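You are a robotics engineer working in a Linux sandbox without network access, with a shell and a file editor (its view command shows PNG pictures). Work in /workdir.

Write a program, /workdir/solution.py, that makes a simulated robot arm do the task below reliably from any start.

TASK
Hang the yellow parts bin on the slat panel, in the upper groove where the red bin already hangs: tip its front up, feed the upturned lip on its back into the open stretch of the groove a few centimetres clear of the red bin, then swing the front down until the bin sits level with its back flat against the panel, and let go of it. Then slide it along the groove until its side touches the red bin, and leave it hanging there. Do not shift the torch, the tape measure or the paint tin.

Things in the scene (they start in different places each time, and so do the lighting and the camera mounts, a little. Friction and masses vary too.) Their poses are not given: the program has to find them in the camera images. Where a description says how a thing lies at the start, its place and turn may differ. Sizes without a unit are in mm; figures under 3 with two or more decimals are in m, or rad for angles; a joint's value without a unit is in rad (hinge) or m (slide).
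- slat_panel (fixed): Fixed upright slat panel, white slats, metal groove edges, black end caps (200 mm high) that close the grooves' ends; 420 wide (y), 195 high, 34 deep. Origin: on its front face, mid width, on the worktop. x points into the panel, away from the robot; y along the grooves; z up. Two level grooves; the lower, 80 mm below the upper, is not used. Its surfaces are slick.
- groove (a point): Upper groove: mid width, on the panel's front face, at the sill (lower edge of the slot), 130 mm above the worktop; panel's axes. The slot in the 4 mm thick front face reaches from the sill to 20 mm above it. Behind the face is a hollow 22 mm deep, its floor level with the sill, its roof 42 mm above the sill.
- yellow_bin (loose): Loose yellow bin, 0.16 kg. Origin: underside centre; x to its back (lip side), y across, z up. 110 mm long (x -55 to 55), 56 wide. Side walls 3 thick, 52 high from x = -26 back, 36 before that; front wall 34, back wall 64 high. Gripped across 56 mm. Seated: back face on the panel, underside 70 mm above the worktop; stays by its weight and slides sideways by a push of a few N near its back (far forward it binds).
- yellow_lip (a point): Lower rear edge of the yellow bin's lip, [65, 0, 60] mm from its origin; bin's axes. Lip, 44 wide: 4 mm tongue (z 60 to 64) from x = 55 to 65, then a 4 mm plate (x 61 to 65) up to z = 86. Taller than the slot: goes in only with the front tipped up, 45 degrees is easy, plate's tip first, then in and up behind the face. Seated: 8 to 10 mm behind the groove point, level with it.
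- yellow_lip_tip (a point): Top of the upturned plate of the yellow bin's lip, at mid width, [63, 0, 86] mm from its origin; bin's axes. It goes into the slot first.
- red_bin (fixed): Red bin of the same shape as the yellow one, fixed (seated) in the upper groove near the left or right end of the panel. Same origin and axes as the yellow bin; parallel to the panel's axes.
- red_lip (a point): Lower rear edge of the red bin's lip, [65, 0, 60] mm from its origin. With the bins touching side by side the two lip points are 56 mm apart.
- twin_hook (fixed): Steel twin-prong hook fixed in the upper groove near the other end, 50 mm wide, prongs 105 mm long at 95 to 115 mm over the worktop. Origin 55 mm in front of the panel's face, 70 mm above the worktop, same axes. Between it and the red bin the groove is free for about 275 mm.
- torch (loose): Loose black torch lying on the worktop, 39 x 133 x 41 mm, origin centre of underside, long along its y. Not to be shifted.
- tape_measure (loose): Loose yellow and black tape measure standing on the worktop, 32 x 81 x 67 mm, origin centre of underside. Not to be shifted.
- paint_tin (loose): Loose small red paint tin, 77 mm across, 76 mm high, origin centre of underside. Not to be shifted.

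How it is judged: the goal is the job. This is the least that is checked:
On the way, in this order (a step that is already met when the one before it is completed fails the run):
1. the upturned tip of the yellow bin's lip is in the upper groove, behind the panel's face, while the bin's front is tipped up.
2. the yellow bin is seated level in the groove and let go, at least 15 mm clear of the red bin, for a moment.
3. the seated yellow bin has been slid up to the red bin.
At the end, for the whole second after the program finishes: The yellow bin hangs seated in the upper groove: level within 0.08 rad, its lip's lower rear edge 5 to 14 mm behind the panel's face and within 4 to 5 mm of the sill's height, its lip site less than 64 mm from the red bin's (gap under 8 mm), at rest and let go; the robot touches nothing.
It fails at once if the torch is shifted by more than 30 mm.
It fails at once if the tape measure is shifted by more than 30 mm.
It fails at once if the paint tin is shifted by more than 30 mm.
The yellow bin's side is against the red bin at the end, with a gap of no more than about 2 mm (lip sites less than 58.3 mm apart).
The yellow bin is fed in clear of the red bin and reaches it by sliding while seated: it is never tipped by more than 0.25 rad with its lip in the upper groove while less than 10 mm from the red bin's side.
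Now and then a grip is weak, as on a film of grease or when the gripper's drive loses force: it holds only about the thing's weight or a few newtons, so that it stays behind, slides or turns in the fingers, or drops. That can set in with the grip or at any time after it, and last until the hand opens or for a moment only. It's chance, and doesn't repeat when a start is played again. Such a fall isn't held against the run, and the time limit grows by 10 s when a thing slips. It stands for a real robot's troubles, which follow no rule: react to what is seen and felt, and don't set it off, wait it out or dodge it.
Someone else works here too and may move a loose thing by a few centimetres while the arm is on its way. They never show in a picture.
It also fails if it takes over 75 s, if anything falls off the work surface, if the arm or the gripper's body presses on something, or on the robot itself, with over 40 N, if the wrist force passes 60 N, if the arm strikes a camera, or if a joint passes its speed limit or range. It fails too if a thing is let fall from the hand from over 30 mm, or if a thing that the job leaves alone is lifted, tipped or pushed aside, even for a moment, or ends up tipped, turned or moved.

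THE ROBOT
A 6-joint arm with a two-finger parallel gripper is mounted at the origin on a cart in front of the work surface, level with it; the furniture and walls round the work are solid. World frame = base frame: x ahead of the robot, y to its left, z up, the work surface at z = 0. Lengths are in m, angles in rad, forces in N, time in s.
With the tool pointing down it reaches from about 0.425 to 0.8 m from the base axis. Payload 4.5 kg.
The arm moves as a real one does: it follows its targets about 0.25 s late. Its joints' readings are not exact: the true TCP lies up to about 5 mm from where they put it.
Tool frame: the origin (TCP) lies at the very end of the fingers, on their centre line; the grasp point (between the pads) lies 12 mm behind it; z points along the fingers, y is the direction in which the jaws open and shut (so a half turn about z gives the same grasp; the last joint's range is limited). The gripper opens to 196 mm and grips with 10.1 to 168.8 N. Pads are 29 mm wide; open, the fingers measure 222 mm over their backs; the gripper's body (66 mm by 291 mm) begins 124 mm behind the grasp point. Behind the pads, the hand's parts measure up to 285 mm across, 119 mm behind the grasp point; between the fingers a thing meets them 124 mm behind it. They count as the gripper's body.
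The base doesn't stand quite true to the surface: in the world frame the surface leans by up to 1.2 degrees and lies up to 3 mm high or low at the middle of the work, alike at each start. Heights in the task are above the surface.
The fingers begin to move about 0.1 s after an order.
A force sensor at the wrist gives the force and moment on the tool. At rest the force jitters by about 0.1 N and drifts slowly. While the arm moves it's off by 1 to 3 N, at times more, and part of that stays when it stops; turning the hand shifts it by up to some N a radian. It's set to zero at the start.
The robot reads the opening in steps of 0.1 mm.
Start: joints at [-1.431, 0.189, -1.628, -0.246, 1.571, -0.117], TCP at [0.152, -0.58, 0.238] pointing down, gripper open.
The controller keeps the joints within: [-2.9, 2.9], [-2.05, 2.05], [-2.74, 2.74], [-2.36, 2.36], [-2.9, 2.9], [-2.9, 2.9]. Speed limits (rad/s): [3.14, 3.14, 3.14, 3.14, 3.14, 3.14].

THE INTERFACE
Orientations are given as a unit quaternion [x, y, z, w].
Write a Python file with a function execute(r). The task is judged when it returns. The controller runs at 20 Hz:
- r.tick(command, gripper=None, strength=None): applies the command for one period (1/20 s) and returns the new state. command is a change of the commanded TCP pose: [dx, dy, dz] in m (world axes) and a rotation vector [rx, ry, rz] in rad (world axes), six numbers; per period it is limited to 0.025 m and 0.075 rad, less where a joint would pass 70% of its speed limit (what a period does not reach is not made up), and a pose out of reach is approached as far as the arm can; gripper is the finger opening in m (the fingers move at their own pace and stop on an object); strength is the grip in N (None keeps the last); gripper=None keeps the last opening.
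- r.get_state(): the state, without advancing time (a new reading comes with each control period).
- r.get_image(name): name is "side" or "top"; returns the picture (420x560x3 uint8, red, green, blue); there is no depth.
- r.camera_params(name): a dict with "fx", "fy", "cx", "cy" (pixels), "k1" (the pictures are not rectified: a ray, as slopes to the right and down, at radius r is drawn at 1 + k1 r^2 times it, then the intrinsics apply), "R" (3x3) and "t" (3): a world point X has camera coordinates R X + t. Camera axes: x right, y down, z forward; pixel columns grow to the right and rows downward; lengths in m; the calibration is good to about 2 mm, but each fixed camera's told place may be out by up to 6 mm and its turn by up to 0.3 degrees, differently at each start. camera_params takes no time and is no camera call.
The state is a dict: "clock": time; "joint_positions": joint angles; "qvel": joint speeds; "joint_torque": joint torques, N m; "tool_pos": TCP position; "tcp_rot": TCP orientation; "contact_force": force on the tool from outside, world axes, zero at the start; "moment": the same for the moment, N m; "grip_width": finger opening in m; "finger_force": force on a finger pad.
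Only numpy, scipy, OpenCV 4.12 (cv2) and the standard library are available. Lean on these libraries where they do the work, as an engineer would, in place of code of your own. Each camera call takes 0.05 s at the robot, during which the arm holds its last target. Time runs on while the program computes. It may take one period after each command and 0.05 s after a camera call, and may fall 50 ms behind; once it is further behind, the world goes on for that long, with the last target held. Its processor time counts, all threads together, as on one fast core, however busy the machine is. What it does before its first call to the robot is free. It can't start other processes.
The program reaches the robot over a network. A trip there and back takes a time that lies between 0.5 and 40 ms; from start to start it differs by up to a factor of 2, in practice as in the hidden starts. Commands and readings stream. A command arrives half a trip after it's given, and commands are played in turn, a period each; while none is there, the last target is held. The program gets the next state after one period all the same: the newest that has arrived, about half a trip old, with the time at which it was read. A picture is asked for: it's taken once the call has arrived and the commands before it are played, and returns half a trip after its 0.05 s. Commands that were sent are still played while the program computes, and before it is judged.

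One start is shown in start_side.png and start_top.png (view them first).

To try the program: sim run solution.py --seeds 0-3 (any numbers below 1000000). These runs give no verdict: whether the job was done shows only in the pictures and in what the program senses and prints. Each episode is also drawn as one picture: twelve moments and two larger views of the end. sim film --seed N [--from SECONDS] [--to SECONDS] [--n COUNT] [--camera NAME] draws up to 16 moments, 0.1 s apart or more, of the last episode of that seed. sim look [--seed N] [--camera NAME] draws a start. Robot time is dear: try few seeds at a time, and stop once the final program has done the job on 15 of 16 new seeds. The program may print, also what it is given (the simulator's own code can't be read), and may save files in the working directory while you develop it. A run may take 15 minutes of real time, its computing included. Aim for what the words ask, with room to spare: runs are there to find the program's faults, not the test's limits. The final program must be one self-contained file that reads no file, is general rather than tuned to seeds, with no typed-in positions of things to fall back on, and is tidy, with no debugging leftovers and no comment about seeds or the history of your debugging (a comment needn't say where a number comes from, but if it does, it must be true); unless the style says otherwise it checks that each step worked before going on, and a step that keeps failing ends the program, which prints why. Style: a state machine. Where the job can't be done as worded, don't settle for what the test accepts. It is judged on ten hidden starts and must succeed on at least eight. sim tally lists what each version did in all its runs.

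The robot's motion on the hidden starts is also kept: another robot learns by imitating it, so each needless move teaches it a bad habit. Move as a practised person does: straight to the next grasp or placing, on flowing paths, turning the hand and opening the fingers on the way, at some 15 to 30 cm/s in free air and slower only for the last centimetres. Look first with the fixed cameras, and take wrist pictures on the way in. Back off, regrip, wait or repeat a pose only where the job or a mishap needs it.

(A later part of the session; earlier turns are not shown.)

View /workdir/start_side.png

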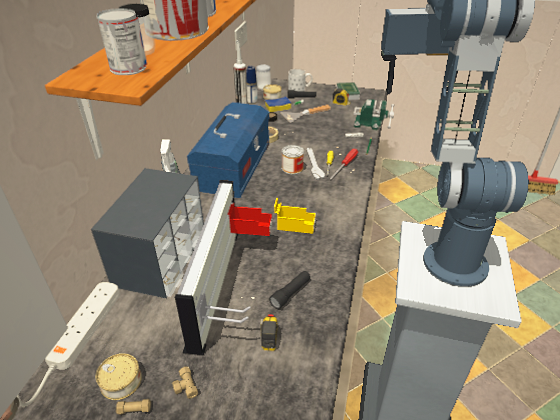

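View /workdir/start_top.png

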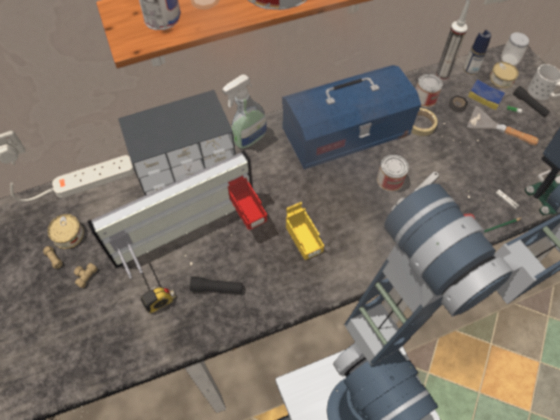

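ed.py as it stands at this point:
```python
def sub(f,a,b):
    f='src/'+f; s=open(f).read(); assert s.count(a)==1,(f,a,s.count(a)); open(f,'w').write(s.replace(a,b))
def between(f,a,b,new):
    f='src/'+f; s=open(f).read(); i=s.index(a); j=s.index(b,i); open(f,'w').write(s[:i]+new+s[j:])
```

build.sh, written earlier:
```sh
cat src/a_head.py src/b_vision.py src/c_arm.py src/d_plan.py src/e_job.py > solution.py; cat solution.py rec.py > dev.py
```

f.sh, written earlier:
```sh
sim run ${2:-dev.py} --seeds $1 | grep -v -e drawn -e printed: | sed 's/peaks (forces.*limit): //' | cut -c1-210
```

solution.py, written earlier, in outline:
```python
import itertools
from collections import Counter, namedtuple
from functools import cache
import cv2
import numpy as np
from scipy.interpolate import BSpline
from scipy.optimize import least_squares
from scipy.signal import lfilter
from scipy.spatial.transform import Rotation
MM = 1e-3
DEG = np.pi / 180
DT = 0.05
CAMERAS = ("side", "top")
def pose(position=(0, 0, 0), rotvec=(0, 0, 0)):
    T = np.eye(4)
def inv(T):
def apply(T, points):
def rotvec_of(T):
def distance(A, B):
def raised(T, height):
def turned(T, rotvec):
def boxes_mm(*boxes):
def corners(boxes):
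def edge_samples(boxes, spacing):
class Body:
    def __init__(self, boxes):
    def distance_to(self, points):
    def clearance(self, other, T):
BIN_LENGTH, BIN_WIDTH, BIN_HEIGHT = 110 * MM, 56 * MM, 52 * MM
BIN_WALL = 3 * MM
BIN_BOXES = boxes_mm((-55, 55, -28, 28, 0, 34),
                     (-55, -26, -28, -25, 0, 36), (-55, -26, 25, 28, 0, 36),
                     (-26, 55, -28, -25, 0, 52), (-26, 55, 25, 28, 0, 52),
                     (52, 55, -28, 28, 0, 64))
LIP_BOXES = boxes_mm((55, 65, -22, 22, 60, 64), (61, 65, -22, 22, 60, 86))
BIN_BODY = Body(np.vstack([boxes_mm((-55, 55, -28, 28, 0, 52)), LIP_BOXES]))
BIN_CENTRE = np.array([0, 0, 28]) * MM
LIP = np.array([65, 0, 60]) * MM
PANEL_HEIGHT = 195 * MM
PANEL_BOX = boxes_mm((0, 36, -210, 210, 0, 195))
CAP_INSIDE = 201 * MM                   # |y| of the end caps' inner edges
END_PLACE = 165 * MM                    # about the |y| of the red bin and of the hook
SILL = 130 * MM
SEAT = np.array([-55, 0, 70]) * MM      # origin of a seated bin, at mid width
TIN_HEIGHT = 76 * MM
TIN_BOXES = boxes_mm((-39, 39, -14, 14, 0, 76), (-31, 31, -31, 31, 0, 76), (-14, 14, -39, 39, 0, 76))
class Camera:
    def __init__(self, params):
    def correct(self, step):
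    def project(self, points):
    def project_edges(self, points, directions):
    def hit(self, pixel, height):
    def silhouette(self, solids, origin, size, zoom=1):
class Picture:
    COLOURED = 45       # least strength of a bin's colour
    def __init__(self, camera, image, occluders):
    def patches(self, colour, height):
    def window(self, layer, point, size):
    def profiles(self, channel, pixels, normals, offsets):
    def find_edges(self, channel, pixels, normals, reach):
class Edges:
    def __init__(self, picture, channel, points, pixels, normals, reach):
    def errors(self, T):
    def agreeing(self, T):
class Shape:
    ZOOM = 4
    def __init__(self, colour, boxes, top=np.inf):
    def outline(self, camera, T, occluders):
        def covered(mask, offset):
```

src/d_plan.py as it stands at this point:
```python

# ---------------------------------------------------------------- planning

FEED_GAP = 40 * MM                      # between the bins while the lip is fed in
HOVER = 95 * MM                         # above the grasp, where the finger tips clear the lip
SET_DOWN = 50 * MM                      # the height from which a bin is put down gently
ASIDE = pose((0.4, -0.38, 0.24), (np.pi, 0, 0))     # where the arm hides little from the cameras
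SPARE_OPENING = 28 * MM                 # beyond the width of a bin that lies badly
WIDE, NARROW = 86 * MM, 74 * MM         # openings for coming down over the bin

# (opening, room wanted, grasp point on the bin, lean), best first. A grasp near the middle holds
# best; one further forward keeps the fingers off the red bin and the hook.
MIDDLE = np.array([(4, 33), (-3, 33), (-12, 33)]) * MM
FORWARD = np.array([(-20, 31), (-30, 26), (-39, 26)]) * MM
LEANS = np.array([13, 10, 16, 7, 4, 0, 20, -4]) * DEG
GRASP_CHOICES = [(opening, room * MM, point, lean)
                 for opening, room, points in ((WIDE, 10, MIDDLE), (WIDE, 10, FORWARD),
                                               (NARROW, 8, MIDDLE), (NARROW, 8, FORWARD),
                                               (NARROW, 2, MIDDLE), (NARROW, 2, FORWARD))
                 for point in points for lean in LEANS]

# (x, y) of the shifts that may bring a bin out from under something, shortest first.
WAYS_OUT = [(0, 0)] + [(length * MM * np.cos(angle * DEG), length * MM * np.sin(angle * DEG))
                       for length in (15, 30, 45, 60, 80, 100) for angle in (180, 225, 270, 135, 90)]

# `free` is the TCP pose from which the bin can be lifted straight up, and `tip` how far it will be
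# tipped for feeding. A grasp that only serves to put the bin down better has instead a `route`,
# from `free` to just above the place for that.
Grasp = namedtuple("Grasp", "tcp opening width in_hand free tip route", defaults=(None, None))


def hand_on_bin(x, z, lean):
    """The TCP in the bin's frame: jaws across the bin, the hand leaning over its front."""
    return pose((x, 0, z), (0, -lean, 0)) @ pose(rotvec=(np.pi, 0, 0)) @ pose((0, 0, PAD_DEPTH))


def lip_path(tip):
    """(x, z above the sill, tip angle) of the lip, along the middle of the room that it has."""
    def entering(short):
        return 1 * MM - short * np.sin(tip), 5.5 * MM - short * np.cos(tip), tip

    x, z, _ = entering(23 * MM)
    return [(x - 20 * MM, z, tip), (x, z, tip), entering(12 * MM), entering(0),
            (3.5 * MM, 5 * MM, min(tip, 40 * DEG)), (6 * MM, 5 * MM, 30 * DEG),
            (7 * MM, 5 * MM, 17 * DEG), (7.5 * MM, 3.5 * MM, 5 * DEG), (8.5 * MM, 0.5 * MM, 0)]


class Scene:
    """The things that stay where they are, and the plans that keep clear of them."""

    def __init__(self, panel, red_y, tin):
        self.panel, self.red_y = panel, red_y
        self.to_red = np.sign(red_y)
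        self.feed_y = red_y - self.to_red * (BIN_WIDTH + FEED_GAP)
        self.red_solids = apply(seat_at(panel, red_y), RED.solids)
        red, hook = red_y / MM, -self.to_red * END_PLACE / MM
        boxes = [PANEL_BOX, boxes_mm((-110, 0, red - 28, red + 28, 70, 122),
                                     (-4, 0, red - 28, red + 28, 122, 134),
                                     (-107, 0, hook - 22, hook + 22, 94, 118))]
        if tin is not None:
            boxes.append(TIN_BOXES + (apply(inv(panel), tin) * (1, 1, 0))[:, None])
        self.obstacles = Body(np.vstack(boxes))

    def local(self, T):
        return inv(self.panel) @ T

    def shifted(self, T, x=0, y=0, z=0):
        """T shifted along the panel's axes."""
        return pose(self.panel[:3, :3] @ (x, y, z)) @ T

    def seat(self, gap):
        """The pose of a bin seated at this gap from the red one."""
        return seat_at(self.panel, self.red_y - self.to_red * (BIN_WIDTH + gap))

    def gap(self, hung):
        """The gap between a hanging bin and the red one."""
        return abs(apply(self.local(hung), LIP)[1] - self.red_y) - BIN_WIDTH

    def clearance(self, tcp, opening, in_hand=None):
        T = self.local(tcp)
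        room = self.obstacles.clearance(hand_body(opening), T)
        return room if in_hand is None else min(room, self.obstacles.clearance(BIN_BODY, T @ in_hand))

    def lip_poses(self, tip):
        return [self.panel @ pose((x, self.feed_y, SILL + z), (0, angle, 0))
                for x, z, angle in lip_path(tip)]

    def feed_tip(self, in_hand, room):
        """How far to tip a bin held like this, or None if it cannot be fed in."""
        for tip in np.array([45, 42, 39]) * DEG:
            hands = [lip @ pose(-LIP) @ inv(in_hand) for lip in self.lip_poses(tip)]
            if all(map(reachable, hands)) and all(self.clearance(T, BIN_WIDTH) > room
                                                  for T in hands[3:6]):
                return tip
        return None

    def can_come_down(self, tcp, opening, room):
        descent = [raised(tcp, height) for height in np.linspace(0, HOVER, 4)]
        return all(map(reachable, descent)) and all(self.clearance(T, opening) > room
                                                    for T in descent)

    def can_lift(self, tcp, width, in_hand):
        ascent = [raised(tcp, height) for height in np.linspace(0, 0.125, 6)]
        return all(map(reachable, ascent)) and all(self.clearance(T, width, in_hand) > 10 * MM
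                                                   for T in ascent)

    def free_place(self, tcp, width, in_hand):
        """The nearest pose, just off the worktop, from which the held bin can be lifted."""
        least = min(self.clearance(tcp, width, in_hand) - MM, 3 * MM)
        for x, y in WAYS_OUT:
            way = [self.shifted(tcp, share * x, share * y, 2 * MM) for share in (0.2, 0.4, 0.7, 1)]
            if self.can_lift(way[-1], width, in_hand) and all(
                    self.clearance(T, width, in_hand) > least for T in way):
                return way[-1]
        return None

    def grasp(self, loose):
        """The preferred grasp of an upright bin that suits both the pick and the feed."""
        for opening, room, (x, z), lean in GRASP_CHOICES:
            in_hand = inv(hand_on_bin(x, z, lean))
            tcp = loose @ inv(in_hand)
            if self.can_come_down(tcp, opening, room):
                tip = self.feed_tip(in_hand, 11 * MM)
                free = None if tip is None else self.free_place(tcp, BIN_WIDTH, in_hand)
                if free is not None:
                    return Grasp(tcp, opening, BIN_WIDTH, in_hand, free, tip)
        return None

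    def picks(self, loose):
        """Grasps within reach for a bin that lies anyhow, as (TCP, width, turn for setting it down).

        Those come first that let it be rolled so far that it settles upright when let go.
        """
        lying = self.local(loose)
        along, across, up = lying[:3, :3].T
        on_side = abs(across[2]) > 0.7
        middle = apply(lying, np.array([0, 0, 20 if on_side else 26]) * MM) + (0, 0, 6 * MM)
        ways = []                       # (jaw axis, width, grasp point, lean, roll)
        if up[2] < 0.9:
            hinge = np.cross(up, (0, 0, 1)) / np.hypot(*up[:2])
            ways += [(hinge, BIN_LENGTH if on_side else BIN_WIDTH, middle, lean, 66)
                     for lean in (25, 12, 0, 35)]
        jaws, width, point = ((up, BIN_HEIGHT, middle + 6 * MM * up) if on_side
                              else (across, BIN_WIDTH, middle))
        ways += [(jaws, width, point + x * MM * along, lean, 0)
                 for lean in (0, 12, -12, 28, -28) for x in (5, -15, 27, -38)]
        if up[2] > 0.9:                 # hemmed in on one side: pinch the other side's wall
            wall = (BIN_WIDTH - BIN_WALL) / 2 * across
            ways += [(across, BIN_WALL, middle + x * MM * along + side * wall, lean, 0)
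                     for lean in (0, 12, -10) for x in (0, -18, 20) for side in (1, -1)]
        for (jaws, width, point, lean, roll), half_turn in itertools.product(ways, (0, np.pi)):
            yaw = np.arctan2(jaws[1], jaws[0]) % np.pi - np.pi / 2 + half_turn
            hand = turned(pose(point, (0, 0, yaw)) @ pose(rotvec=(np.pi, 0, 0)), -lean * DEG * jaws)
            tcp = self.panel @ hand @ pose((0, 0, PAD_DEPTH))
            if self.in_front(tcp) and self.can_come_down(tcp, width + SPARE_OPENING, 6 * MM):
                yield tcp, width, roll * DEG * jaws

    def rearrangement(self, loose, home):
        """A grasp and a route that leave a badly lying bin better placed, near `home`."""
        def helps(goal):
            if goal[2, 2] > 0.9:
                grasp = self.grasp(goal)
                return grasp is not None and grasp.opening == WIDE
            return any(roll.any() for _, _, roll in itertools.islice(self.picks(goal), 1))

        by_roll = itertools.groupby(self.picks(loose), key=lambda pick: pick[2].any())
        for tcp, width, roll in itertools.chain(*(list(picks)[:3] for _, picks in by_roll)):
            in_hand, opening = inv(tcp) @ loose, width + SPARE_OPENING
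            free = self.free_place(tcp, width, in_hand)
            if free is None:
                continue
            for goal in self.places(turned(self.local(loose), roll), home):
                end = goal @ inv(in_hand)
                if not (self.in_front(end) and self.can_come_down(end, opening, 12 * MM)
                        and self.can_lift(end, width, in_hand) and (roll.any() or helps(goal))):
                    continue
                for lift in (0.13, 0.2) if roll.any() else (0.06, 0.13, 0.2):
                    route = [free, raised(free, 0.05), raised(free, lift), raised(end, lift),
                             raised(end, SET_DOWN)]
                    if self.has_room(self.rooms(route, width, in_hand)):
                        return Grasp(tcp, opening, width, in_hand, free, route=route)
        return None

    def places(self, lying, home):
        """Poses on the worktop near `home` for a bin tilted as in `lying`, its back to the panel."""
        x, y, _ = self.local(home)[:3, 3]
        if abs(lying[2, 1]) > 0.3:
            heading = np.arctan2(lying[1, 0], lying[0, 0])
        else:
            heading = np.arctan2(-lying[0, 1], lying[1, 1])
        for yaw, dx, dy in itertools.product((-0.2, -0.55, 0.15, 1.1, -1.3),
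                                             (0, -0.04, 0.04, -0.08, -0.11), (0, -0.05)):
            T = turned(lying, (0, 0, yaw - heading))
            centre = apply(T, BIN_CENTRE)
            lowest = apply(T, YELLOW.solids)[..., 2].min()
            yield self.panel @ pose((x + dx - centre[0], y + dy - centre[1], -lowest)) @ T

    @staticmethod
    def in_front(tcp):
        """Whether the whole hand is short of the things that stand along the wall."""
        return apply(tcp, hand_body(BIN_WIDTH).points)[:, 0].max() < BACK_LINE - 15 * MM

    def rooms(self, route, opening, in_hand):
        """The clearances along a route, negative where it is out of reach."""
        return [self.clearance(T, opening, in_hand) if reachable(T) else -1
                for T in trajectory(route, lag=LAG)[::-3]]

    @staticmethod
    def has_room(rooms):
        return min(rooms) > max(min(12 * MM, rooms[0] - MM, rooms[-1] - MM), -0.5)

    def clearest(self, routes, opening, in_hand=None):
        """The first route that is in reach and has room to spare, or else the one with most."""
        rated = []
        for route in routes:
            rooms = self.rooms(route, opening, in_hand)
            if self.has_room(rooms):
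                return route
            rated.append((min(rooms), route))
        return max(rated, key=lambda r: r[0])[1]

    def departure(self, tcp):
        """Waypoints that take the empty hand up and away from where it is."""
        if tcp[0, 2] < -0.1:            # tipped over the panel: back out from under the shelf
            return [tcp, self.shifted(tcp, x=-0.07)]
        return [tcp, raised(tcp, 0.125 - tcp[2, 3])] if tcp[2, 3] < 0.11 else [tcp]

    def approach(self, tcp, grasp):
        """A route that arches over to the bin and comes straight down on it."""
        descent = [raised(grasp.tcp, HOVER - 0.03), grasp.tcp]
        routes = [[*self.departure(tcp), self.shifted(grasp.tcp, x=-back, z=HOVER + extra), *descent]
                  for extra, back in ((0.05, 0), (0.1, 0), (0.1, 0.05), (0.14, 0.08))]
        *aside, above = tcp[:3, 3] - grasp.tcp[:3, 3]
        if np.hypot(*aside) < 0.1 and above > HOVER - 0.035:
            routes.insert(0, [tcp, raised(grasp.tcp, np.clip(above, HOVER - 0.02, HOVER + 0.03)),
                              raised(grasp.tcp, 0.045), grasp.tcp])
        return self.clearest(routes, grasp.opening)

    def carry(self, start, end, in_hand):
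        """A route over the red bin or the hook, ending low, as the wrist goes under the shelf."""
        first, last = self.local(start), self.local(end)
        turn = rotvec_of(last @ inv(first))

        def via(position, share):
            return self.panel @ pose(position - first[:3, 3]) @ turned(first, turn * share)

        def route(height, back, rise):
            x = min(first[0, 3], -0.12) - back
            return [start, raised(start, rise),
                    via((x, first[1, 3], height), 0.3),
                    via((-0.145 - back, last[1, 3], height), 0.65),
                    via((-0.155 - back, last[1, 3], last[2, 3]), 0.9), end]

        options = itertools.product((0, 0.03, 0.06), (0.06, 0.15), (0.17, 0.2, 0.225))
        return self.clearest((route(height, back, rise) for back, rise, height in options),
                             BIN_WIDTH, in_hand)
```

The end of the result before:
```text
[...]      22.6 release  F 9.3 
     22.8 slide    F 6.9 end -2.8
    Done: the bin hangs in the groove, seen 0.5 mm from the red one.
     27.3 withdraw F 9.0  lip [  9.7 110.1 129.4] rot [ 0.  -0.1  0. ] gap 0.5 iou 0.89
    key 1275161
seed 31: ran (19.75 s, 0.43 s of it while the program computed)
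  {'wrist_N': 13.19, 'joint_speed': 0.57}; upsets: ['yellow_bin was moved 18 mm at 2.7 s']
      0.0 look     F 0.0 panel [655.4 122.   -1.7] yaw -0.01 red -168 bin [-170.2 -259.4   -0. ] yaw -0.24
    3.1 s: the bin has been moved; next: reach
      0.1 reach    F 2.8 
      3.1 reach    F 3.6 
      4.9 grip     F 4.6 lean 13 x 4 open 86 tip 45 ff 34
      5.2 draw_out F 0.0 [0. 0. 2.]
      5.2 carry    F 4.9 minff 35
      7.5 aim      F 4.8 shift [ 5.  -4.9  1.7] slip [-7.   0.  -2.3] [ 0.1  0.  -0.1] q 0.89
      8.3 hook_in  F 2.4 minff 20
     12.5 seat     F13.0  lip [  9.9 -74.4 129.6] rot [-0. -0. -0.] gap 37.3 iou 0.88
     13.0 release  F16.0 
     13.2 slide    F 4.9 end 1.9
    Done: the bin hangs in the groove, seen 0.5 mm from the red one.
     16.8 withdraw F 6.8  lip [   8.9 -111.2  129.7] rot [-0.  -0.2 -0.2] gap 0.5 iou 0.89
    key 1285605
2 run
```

```bash
cd /workdir; sim film --seed 30 --from 4 --to 17 --n 12; cat dev.py inj.py > dev_inj.py; sh f.sh 5 dev_inj.py
```

```text
picture: /workdir/pics/part_4_30.png
seed 5: ran (9.22 s, 0.57 s of it while the program computed)
  {'wrist_N': 17.4, 'joint_speed': 0.56}
      0.0 look     F 0.0 panel [583.2 215.4  -4.1] yaw -0.08 red 164 bin [ -79.2 -337.2    0. ] yaw -0.20
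      0.1 reach    F 4.0 
      4.5 grip     F 2.8 lean 13 x 4 open 86 tip 45 ff 34
      4.8 draw_out F 0.0 [-0.  0.  2.]
    6.8 s: the bin slipped out of the fingers; next: find
      4.8 carry    F14.6 minff 0
      6.8 find     F 4.9 upright [-101.5 -136.     0.4] [-0.  -0.   0.6]
    Stopped: the bin lies upright where no grasp has both room and reach.
    key 1299102
1 run
```

View /workdir/pics/part_4_30.png

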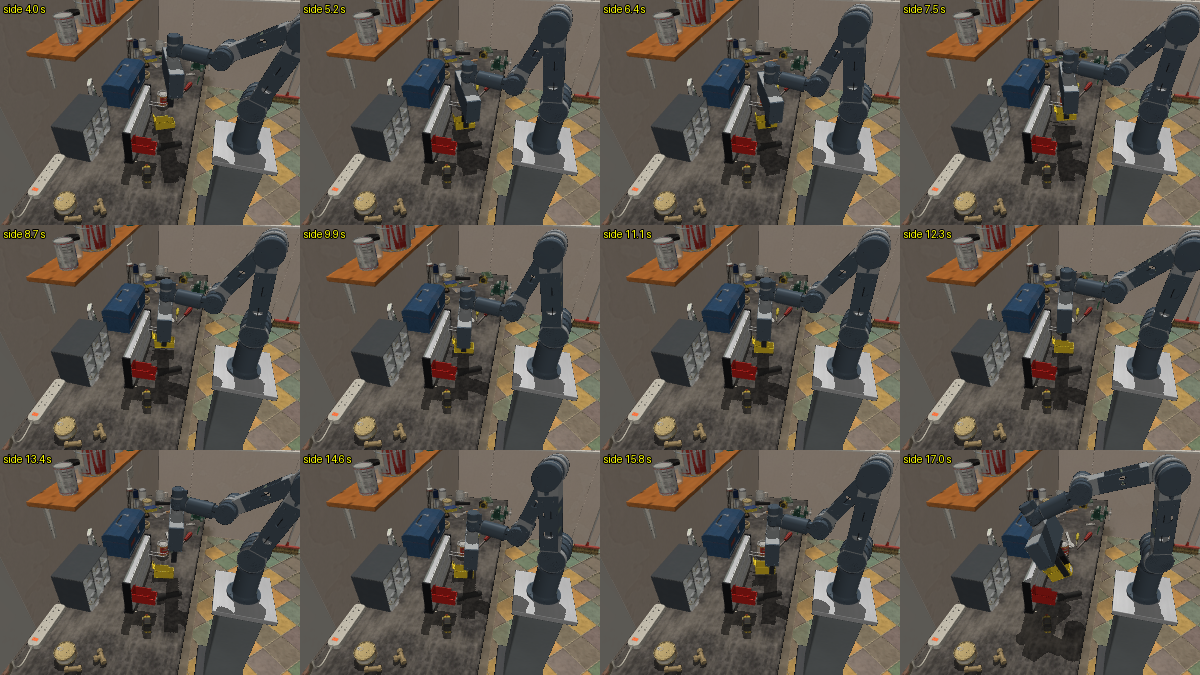

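```bash
cd /workdir; cat > t32.py <<'E'
import pickle; from solution import *
np.set_printoptions(precision=3,suppress=True)
d=pickle.load(open('data/run_1299102.pkl','rb'))
home=d['notes'][0][1]; loose=d['notes'][-1][1]; P=d['panel']
s=Scene(P,d['ry'],None)
print(s.obstacles.clearance(BIN_BODY,s.local(loose)))
for tcp,w,roll in s.picks(loose):
    ih=inv(tcp)@loose; print(w,inv(ih)[:3,3],inv(ih)[:3,2],s.clearance(tcp,w,ih),s.free_place(tcp,w,ih) is not None)
for y in (26.5,):
 for x in (0,-18,-30):
  for lean in (25,12,0):
    tcp=loose@pose((0,y*MM,0))@hand_on_bin(x*MM,.032,lean*DEG)
    des=[raised(tcp,h) for h in np.linspace(0,HOVER,4)]
    print(y,x,lean,[bool(reachable(T)) for T in des],[round(s.clearance(T,.031)*1e3) for T in des])
g=s.rearrangement(loose,home); print(g and (g.width,s.local(g.free)[:3,3]))
E
python3 t32.py
```

```text
0.024735407065333746
26.5 0 25 [False, False, False, False] [4, 0, 0, 0]
26.5 0 12 [True, True, True, True] [1, 0, 0, 0]
26.5 0 0 [True, True, True, True] [1, 0, 0, 0]
26.5 -18 25 [False, False, False, False] [18, 6, 0, 0]
26.5 -18 12 [False, True, True, True] [7, 1, 0, 0]
26.5 -18 0 [True, True, True, True] [1, 0, 0, 0]
26.5 -30 25 [False, False, False, False] [27, 15, 4, 5]
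26.5 -30 12 [False, False, True, True] [17, 11, 5, 3]
26.5 -30 0 [True, True, True, True] [6, 6, 5, 5]
None
```

```bash
cd /workdir; python3 - <<'E'
from ed import *
f='d_plan.py'
between(f,"        if up[2] > 0.9:                 # hemmed","        for (jaws, width, point, lean, roll), half_turn",'''        if up[2] > 0.9:                 # hemmed in: pinch a side wall or the front wall
            wall = (BIN_WIDTH - BIN_WALL) / 2 * across
            ways += [(across, BIN_WALL, middle + x * MM * along + side * wall, lean, 0)
                     for lean in (0, 12, -10) for x in (0, -18, 20) for side in (1, -1)]
            front = middle - (BIN_LENGTH - BIN_WALL) / 2 * along - 6 * MM * up
            ways += [(along, BIN_WALL, front, lean, 0) for lean in (0, 12, -12)]
''')
E
sh build.sh; export OMP_NUM_THREADS=1; python3 t32.py; python3 tp.py | grep -e nograsp; cat dev.py inj.py > dev_inj.py; sh f.sh 5 dev_inj.py
```

```text
0.024735407065333746
26.5 0 25 [False, False, False, False] [4, 0, 0, 0]
26.5 0 12 [True, True, True, True] [1, 0, 0, 0]
26.5 0 0 [True, True, True, True] [1, 0, 0, 0]
26.5 -18 25 [False, False, False, False] [18, 6, 0, 0]
26.5 -18 12 [False, True, True, True] [7, 1, 0, 0]
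26.5 -18 0 [True, True, True, True] [1, 0, 0, 0]
26.5 -30 25 [False, False, False, False] [27, 15, 4, 5]
26.5 -30 12 [False, False, True, True] [17, 11, 5, 3]
26.5 -30 0 [True, True, True, True] [6, 6, 5, 5]
None
nograsp [ 0.446 -0.065] 0.34 [-0.1   -0.124] 0.165 [0.536 0.067] 0.3
Counter({0.08600000000000001: 367, 'out2': 342, 'x4': 336, 'out15': 21, 0.074: 19, 'x-39': 14, 'rearr': 13, 'out30': 12, 'x-30': 11, 'x-12': 9, 'x-20': 8, 'x-3': 8, 'out45': 6, 'out60': 4, 'nograsp': 1, 'out100': 1}) [1.173 1.98 ] [[0.04  0.039]
seed 5: ran (9.41 s, 0.76 s of it while the program computed)
  {'wrist_N': 3.44, 'joint_speed': 0.56}
      0.0 look     F 0.0 panel [583.2 215.4  -4.1] yaw -0.08 red 164 bin [ -79.2 -337.2    0. ] yaw -0.20
      0.1 reach    F 3.6 
      4.7 grip     F 4.1 lean 13 x 4 open 86 tip 45 ff 34
      5.0 draw_out F 0.0 [-0.  0.  2.]
    6.9 s: the bin slipped out of the fingers; next: find
      5.0 carry    F 5.2 minff 0
      6.9 find     F 4.3 on its right side [-77.3  10.6  26.9] [1.  1.5 1.5]
    Stopped: the bin lies on its right side where no grasp has both room and reach.
    key 1299102
1 run
```

```bash
cd /workdir; cat > t32.py <<'E'
import pickle; from solution import *
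np.set_printoptions(precision=3,suppress=True)
d=pickle.load(open('data/run_1299102.pkl','rb'))
home=d['notes'][0][1]; loose=d['notes'][-1][1]; P=d['panel']
s=Scene(P,d['ry'],None); print(s.local(loose))
print(s.obstacles.clearance(BIN_BODY,s.local(loose)))
for tcp,w,roll in s.picks(loose):
    ih=inv(tcp)@loose; print(w,inv(ih)[:3,3],inv(ih)[:3,2],s.clearance(tcp,w,ih),s.free_place(tcp,w,ih) is not None)
g=s.rearrangement(loose,home); print(g and (g.width,s.local(g.free)[:3,3]))
E
python3 t32.py; sim film --seed 5 --from 5 --to 9.4 --n 8 --camera top
```

```text
[[-0.398  0.002  0.918 -0.077]
 [ 0.918  0.001  0.398  0.011]
 [-0.     1.    -0.002  0.027]
 [ 0.     0.     0.     1.   ]]
0.007632099801511583
None
picture: /workdir/pics/part_5_5.png
```

```bash
cd /workdir; cat >> t32.py <<'E'
def ccd(tcp,o,room):
    des=[raised(tcp,h) for h in np.linspace(0,HOVER,4)]
    print(s.local(tcp)[:3,3],s.local(tcp)[:3,2],round(o,3),[int(reachable(T)) for T in des],[round(s.clearance(T,o)*1e3) for T in des],joint_angles(tcp)); return False
s.can_come_down=ccd
list(s.picks(loose))
E
python3 t32.py | head -34; sim tally | tail -30
```

```text
[[-0.398  0.002  0.918 -0.077]
 [ 0.918  0.001  0.398  0.011]
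 [-0.     1.    -0.002  0.027]
 [ 0.     0.     0.     1.   ]]
0.007632099801511583
None
[-0.061  0.018  0.021] [-0.191 -0.083 -0.978] 0.138 [1, 1, 1, 1] [-31, -18, -5, -1] [ 0.312  0.532 -1.801 -0.561  1.557 -0.019]
[-0.061  0.018  0.021] [-0.191 -0.083 -0.978] 0.138 [0, 0, 0, 0] [-31, -18, -5, -1] [ 0.312  0.532 -1.801 -0.561  1.557  3.122]
[-0.059  0.019  0.021] [ 0. -0. -1.] 0.138 [1, 1, 1, 1] [-20, -11, 12, 12] [ 0.309  0.497 -2.074 -1.009  1.562 -0.024]
[-0.059  0.019  0.021] [-0.  0. -1.] 0.138 [0, 0, 0, 0] [-20, -11, 12, 12] [ 0.309  0.497 -2.074 -1.009  1.562  3.117]
[-0.055  0.026  0.021] [-0. -0. -1.] 0.08 [1, 1, 1, 1] [-33, -11, 0, 0] [ 0.318  0.508 -2.052 -0.997  1.562  1.556]
[-0.055  0.026  0.021] [ 0.  0. -1.] 0.08 [1, 1, 1, 1] [-33, -11, 0, 0] [ 0.318  0.508 -2.052 -0.997  1.562 -1.586]
[-0.064  0.046  0.021] [-0. -0. -1.] 0.08 [1, 1, 1, 1] [-32, -11, 9, 9] [ 0.356  0.513 -2.042 -0.993  1.561  1.594]
[-0.064  0.046  0.021] [ 0.  0. -1.] 0.08 [1, 1, 1, 1] [-32, -11, 9, 9] [ 0.356  0.513 -2.042 -0.993  1.561 -1.548]
[-0.054  0.023  0.021] [ 0.083 -0.191 -0.978] 0.08 [1, 1, 1, 1] [-31, -17, -1, -1] [ 0.427  0.531 -2.018 -0.966  1.352  1.666]
[-0.054  0.023  0.021] [ 0.083 -0.191 -0.978] 0.08 [1, 1, 1, 1] [-31, -17, -1, -1] [ 0.427  0.531 -2.018 -0.966  1.352 -1.475]
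[-0.046  0.005  0.021] [ 0.083 -0.191 -0.978] 0.08 [1, 1, 1, 1] [-33, -17, -9, -9] [ 0.393  0.528 -2.033 -0.986  1.352  1.631]
[-0.046  0.005  0.021] [ 0.083 -0.191 -0.978] 0.08 [1, 1, 1, 1] [-33, -17, -9, -9] [ 0.393  0.528 -2.033 -0.986  1.352 -1.51 ]
[-0.063  0.043  0.021] [ 0.083 -0.191 -0.978] 0.08 [1, 1, 1, 1] [-30, -17, 8, 8] [ 0.464  0.536 -2.    -0.944  1.353  1.704]
[-0.063  0.043  0.021] [ 0.083 -0.191 -0.978] 0.08 [1, 1, 1, 1] [-30, -17, 8, 8] [ 0.464  0.536 -2.    -0.944  1.353 -1.437]
[-0.053  0.02   0.022] [ 0.187 -0.431 -0.883] 0.08 [1, 1, 1, 1] [-32, -29, -9, -2] [ 0.559  0.588 -1.94  -0.844  1.085  1.825]
[-0.053  0.02   0.022] [ 0.187 -0.431 -0.883] 0.08 [1, 1, 1, 1] [-32, -29, -9, -2] [ 0.559  0.588 -1.94  -0.844  1.085 -1.317]
[-0.045  0.002  0.022] [ 0.187 -0.431 -0.883] 0.08 [1, 1, 1, 1] [-30, -30, -9, -10] [ 0.526  0.585 -1.966 -0.885  1.081  1.789]
[-0.045  0.002  0.022] [ 0.187 -0.431 -0.883] 0.08 [1, 1, 1, 1] [-30, -30, -9, -10] [ 0.526  0.585 -1.966 -0.885  1.081 -1.353]
[-0.062  0.041  0.022] [ 0.187 -0.431 -0.883] 0.08 [1, 1, 1, 1] [-31, -28, -9, 7] [ 0.594  0.593 -1.908 -0.8    1.089  1.864]
[-0.062  0.041  0.022] [ 0.187 -0.431 -0.883] 0.08 [1, 1, 1, 1] [-31, -28, -9, 7] [ 0.594  0.593 -1.908 -0.8    1.089 -1.277]
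[-0.036 -0.019  0.022] [ 0.187 -0.431 -0.883] 0.08 [1, 1, 1, 1] [-32, -29, -18, -18] [ 0.489  0.585 -1.993 -0.931  1.078  1.746]
[-0.036 -0.019  0.022] [ 0.187 -0.431 -0.883] 0.08 [1, 1, 1, 1] [-32, -29, -18, -18] [ 0.489  0.585 -1.993 -0.931  1.078 -1.396]
versions 1-2: 14 runs
version 3, kin.py: 1 runs, on seeds 0; peak wrist force 1 N, highest fall 0 mm, largest shift of a thing to be left alone 0 mm
version 4, run_ex.py: 2 runs, on seeds 4-5; peak wrist force 17 N, highest fall 0 mm, largest shift of a thing to be left alone 0 mm
version 5, dev.py: 3 runs, on seeds 4-6; peak wrist force 25 N, highest fall 1 mm, largest shift of a thing to be left alone 0 mm
version 6, dev.py: 8 runs, on seeds 0-3,7-10; peak wrist force 21 N, highest fall 1 mm, largest shift of a thing to be left alone 0 mm
version 7, dev.py: 8 runs, on seeds 8,11-17; peak wrist force 16 N, highest fall 1 mm, largest shift of a thing to be left alone 0 mm
version 8, dev_inj.py: 6 runs, on seeds 0-2,4-5,11; peak wrist force 61 N, highest fall 714 mm, largest shift of a thing to be left alone 1030 mm
version 9, dev_inj.py: 4 runs, on seeds 1-2,5,11; peak wrist force 24 N, highest fall 707 mm, largest shift of a thing to be left alone 1029 mm
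version 10, dev.py: 8 runs, on seeds 20-27; peak wrist force 22 N, highest fall 0 mm, largest shift of a thing to be left alone 1 mm
version 11, dev.py: 10 runs, on seeds 20,26,30-37; peak wrist force 24 N, highest fall 0 mm, largest shift of a thing to be left alone 0 mm
version 12, dev.py: 2 runs, on seeds 30-31; peak wrist force 20 N, highest fall 0 mm, largest shift of a thing to be left alone 0 mm
version 13, dev_inj.py: 1 runs, on seeds 5; peak wrist force 17 N, highest fall 27 mm, largest shift of a thing to be left alone 110 mm
version 14, dev_inj.py: 1 runs, on seeds 5; peak wrist force 3 N, highest fall 9 mm, largest shift of a thing to be left alone 18 mm
The program as it stands hasn't run.
```

```bash
cd /workdir; for s in 1 2 11; do sim film --seed $s --from 5 --to 14 --n 8 --camera side; done; ls -t pics | head
```

```text
picture: /workdir/pics/part_6_1.png
picture: /workdir/pics/part_7_2.png
picture: /workdir/pics/part_8_11.png
part_8_11.png
part_7_2.png
part_6_1.png
part_5_5.png
film_68_5.png
film_67_5.png
part_4_30.png
film_66_31.png
film_66_30.png
a.png
```

```bash
cd /workdir; python3 -c "
import cv2,numpy as np
cv2.imwrite('pics/a.png',np.vstack([cv2.imread('pics/'+f) for f in ('part_6_1.png','part_7_2.png','part_8_11.png')]))"
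```

View /workdir/pics/a.png

View /workdir/pics/part_5_5.png

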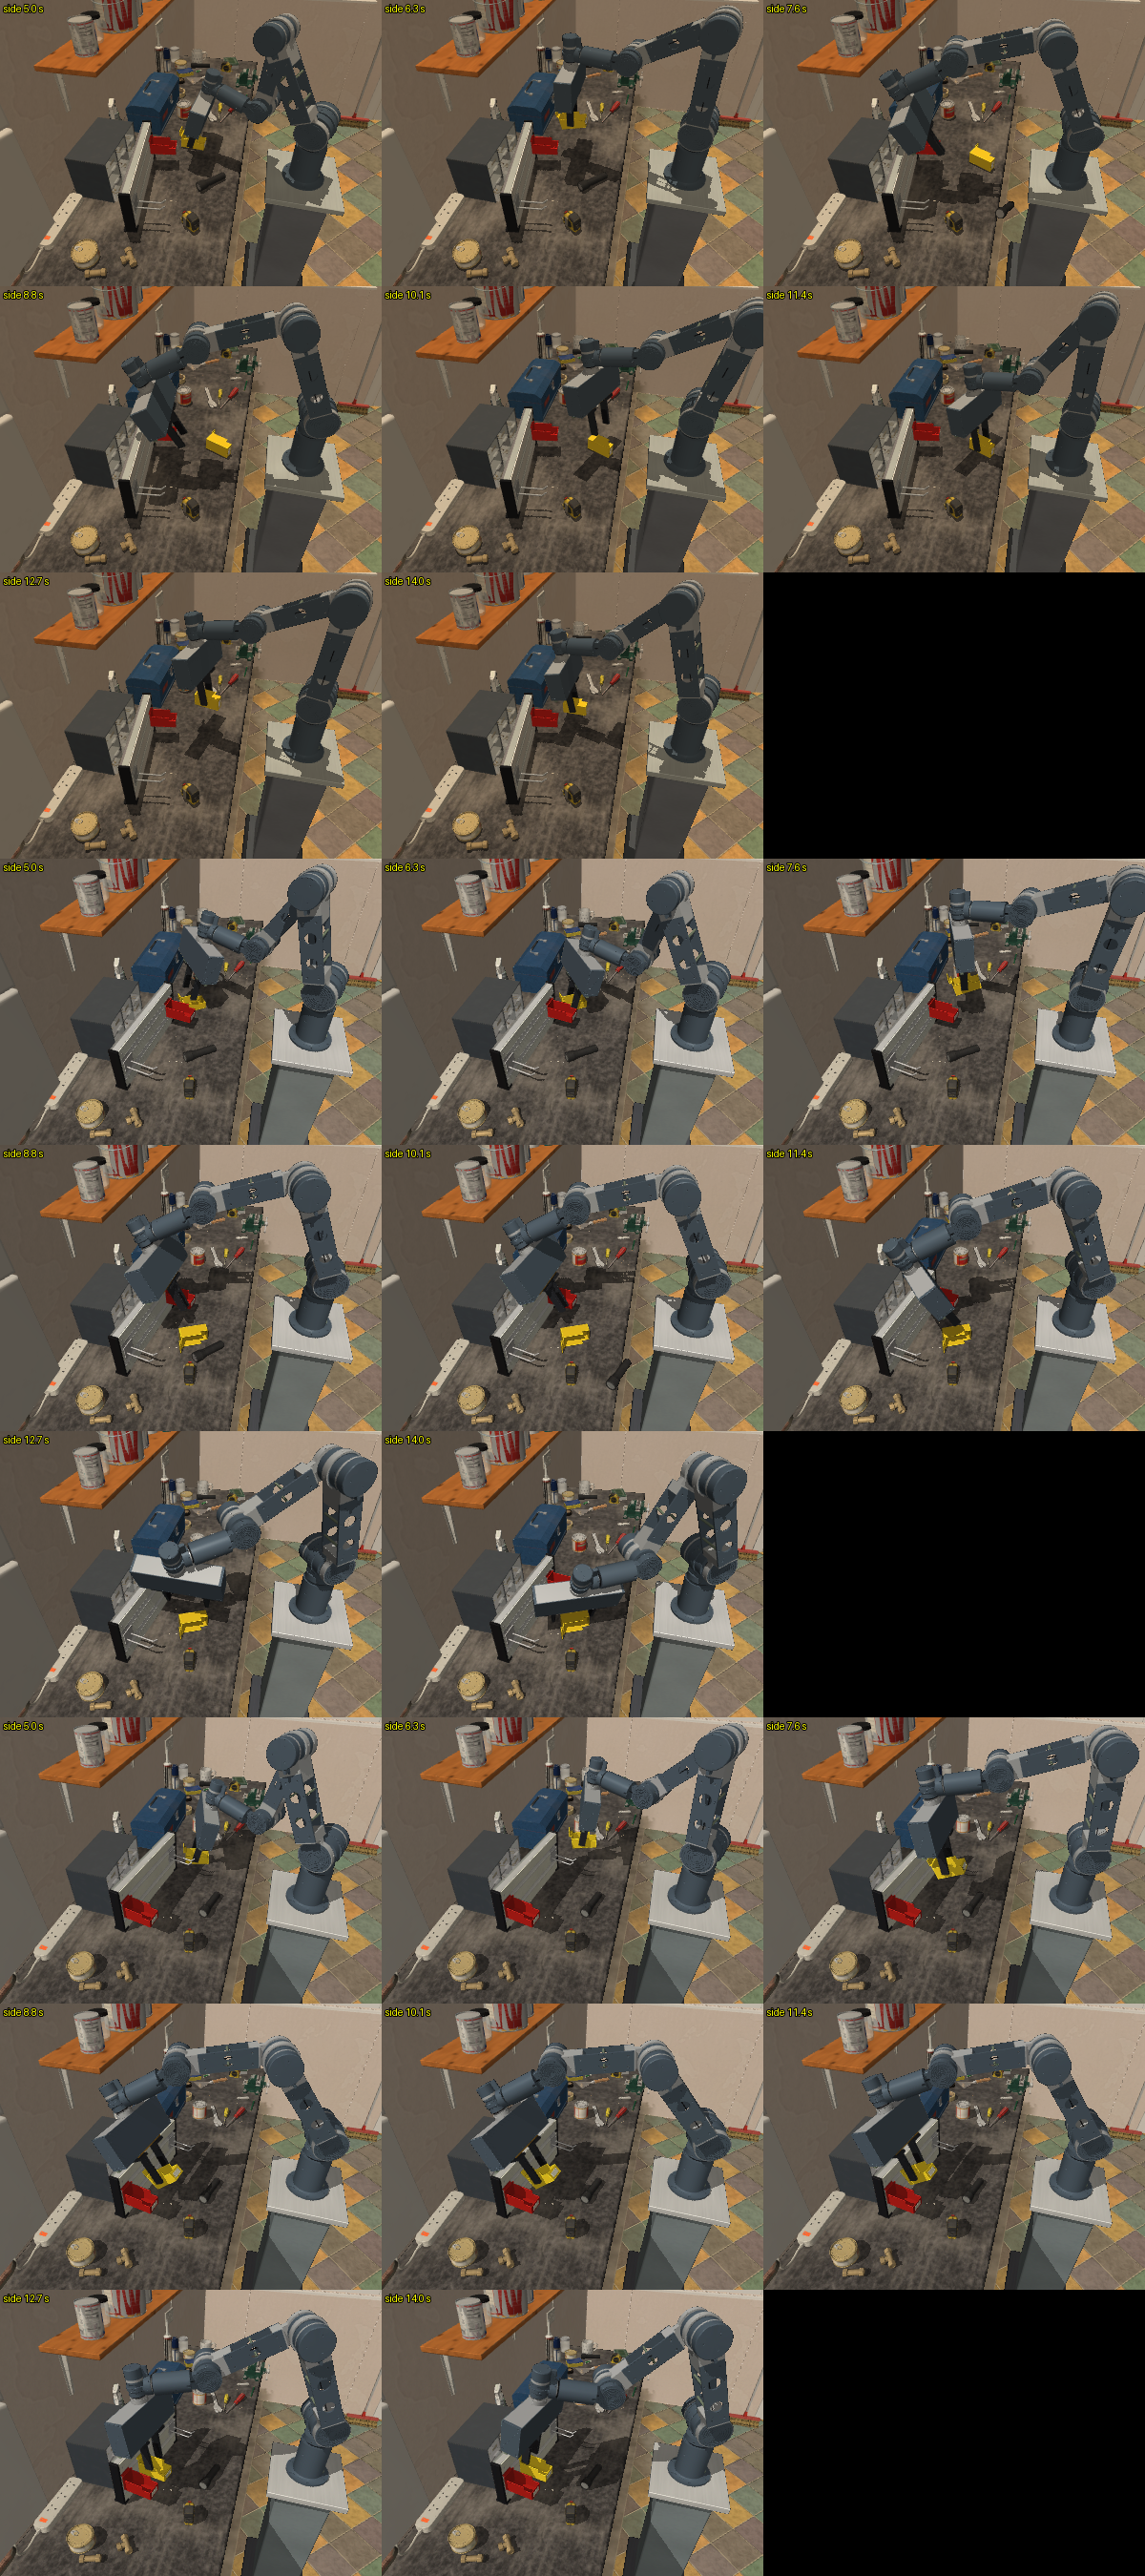

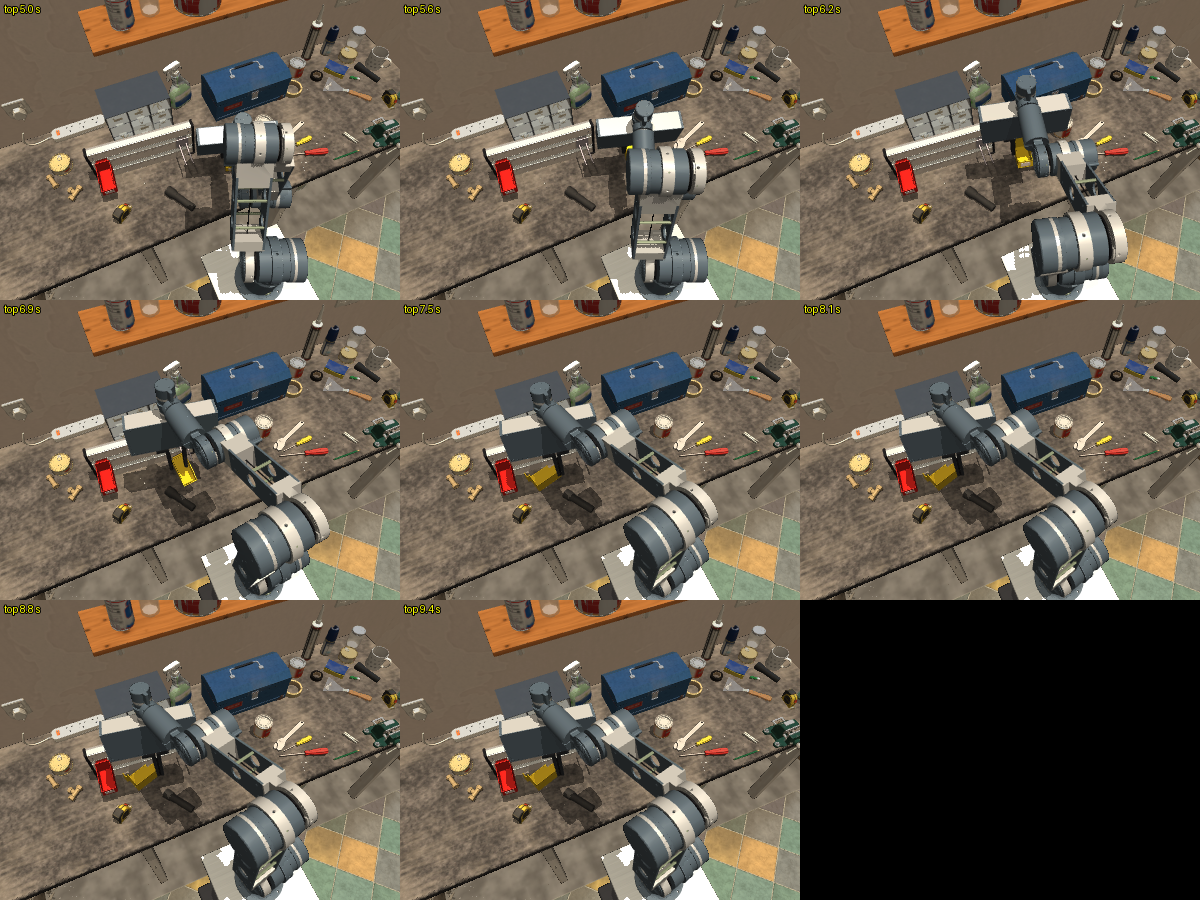

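```bash
cd /workdir; python3 - <<'E'
from ed import *
f='d_plan.py'
sub(f,"        if up[2] > 0.9:                 # hemmed in: pinch","        if on_side:\n            ways += [(along, BIN_LENGTH, middle, lean, 0) for lean in (15, -15, 30, -30)]\n        elif up[2] > 0.9:               # hemmed in: pinch")
E
sh build.sh; python3 t32.py | sed -n 5,9p
python3 - <<'E'
import ast,re
src=open('/workdir/solution.py').read(); t=ast.parse(src)
names=set()
for n in ast.walk(t):
    if isinstance(n,(ast.FunctionDef,ast.ClassDef)): names.add(n.name)
    if isinstance(n,ast.Name) and isinstance(n.ctx,ast.Store): names.add(n.id)
    if isinstance(n,ast.Attribute) and isinstance(n.ctx,ast.Store): names.add(n.attr)
    if isinstance(n,ast.alias): names.add(n.asname or n.name)
print([x for x in names if len(re.findall(r'\b%s\b'%x,src))<2])
print([ (i,len(l)) for i,l in enumerate(src.split('\n'),1) if len(l)>104], re.findall(r'(?i)seed|debug|open\(|pickle',src))
E
sim run solution.py --seeds 100-103
```

```text
0.007632099801511583
None
[-0.061  0.018  0.021] [-0.191 -0.083 -0.978] 0.138 [1, 1, 1, 1] [-31, -18, -5, -1] [ 0.312  0.532 -1.801 -0.561  1.557 -0.019]
[-0.061  0.018  0.021] [-0.191 -0.083 -0.978] 0.138 [0, 0, 0, 0] [-31, -18, -5, -1] [ 0.312  0.532 -1.801 -0.561  1.557  3.122]
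[-0.059  0.019  0.021] [ 0. -0. -1.] 0.138 [1, 1, 1, 1] [-20, -11, 12, 12] [ 0.309  0.497 -2.074 -1.009  1.562 -0.024]
['execute']
[] []
seed 100: ran (20.51 s, 0.42 s of it while the program computed)
  peaks (forces smoothed over 0.04 s; joint_speed as a share of its limit): {'wrist_N': 15.84, 'joint_speed': 0.55}
  printed:
    Done: the bin hangs in the groove, seen 0.4 mm from the red one.
seed 101: ran (19.46 s, 0.27 s of it while the program computed)
  peaks (forces smoothed over 0.04 s; joint_speed as a share of its limit): {'wrist_N': 13.33, 'joint_speed': 0.57}
  printed:
    Done: the bin hangs in the groove, seen 1.1 mm from the red one.
seed 102: ran (20.25 s, 0.33 s of it while the program computed)
  peaks (forces smoothed over 0.04 s; joint_speed as a share of its limit): {'wrist_N': 24.18, 'joint_speed': 0.53}; upsets: ['yellow_bin was moved 26 mm at 2.6 s']
  printed:
    3.1 s: the bin has been moved; next: reach
    Done: the bin hangs in the groove, seen 1.1 mm from the red one.
seed 103: ran (20.53 s, 0.35 s of it while the program computed)
  peaks (forces smoothed over 0.04 s; joint_speed as a share of its limit): {'wrist_N': 10.36, 'joint_speed': 0.49}; upsets: ['yellow_bin was moved 18 mm at 2.3 s']
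  printed:
    2.8 s: the bin has been moved; next: reach
    Done: the bin hangs in the groove, seen -0.8 mm from the red one.
seed 100 drawn, picture: /workdir/pics/film_72_100.png
seed 101 drawn, picture: /workdir/pics/film_72_101.png
seed 102 drawn, picture: /workdir/pics/film_72_102.png
seed 103 drawn, picture: /workdir/pics/film_72_103.png
4 run
```

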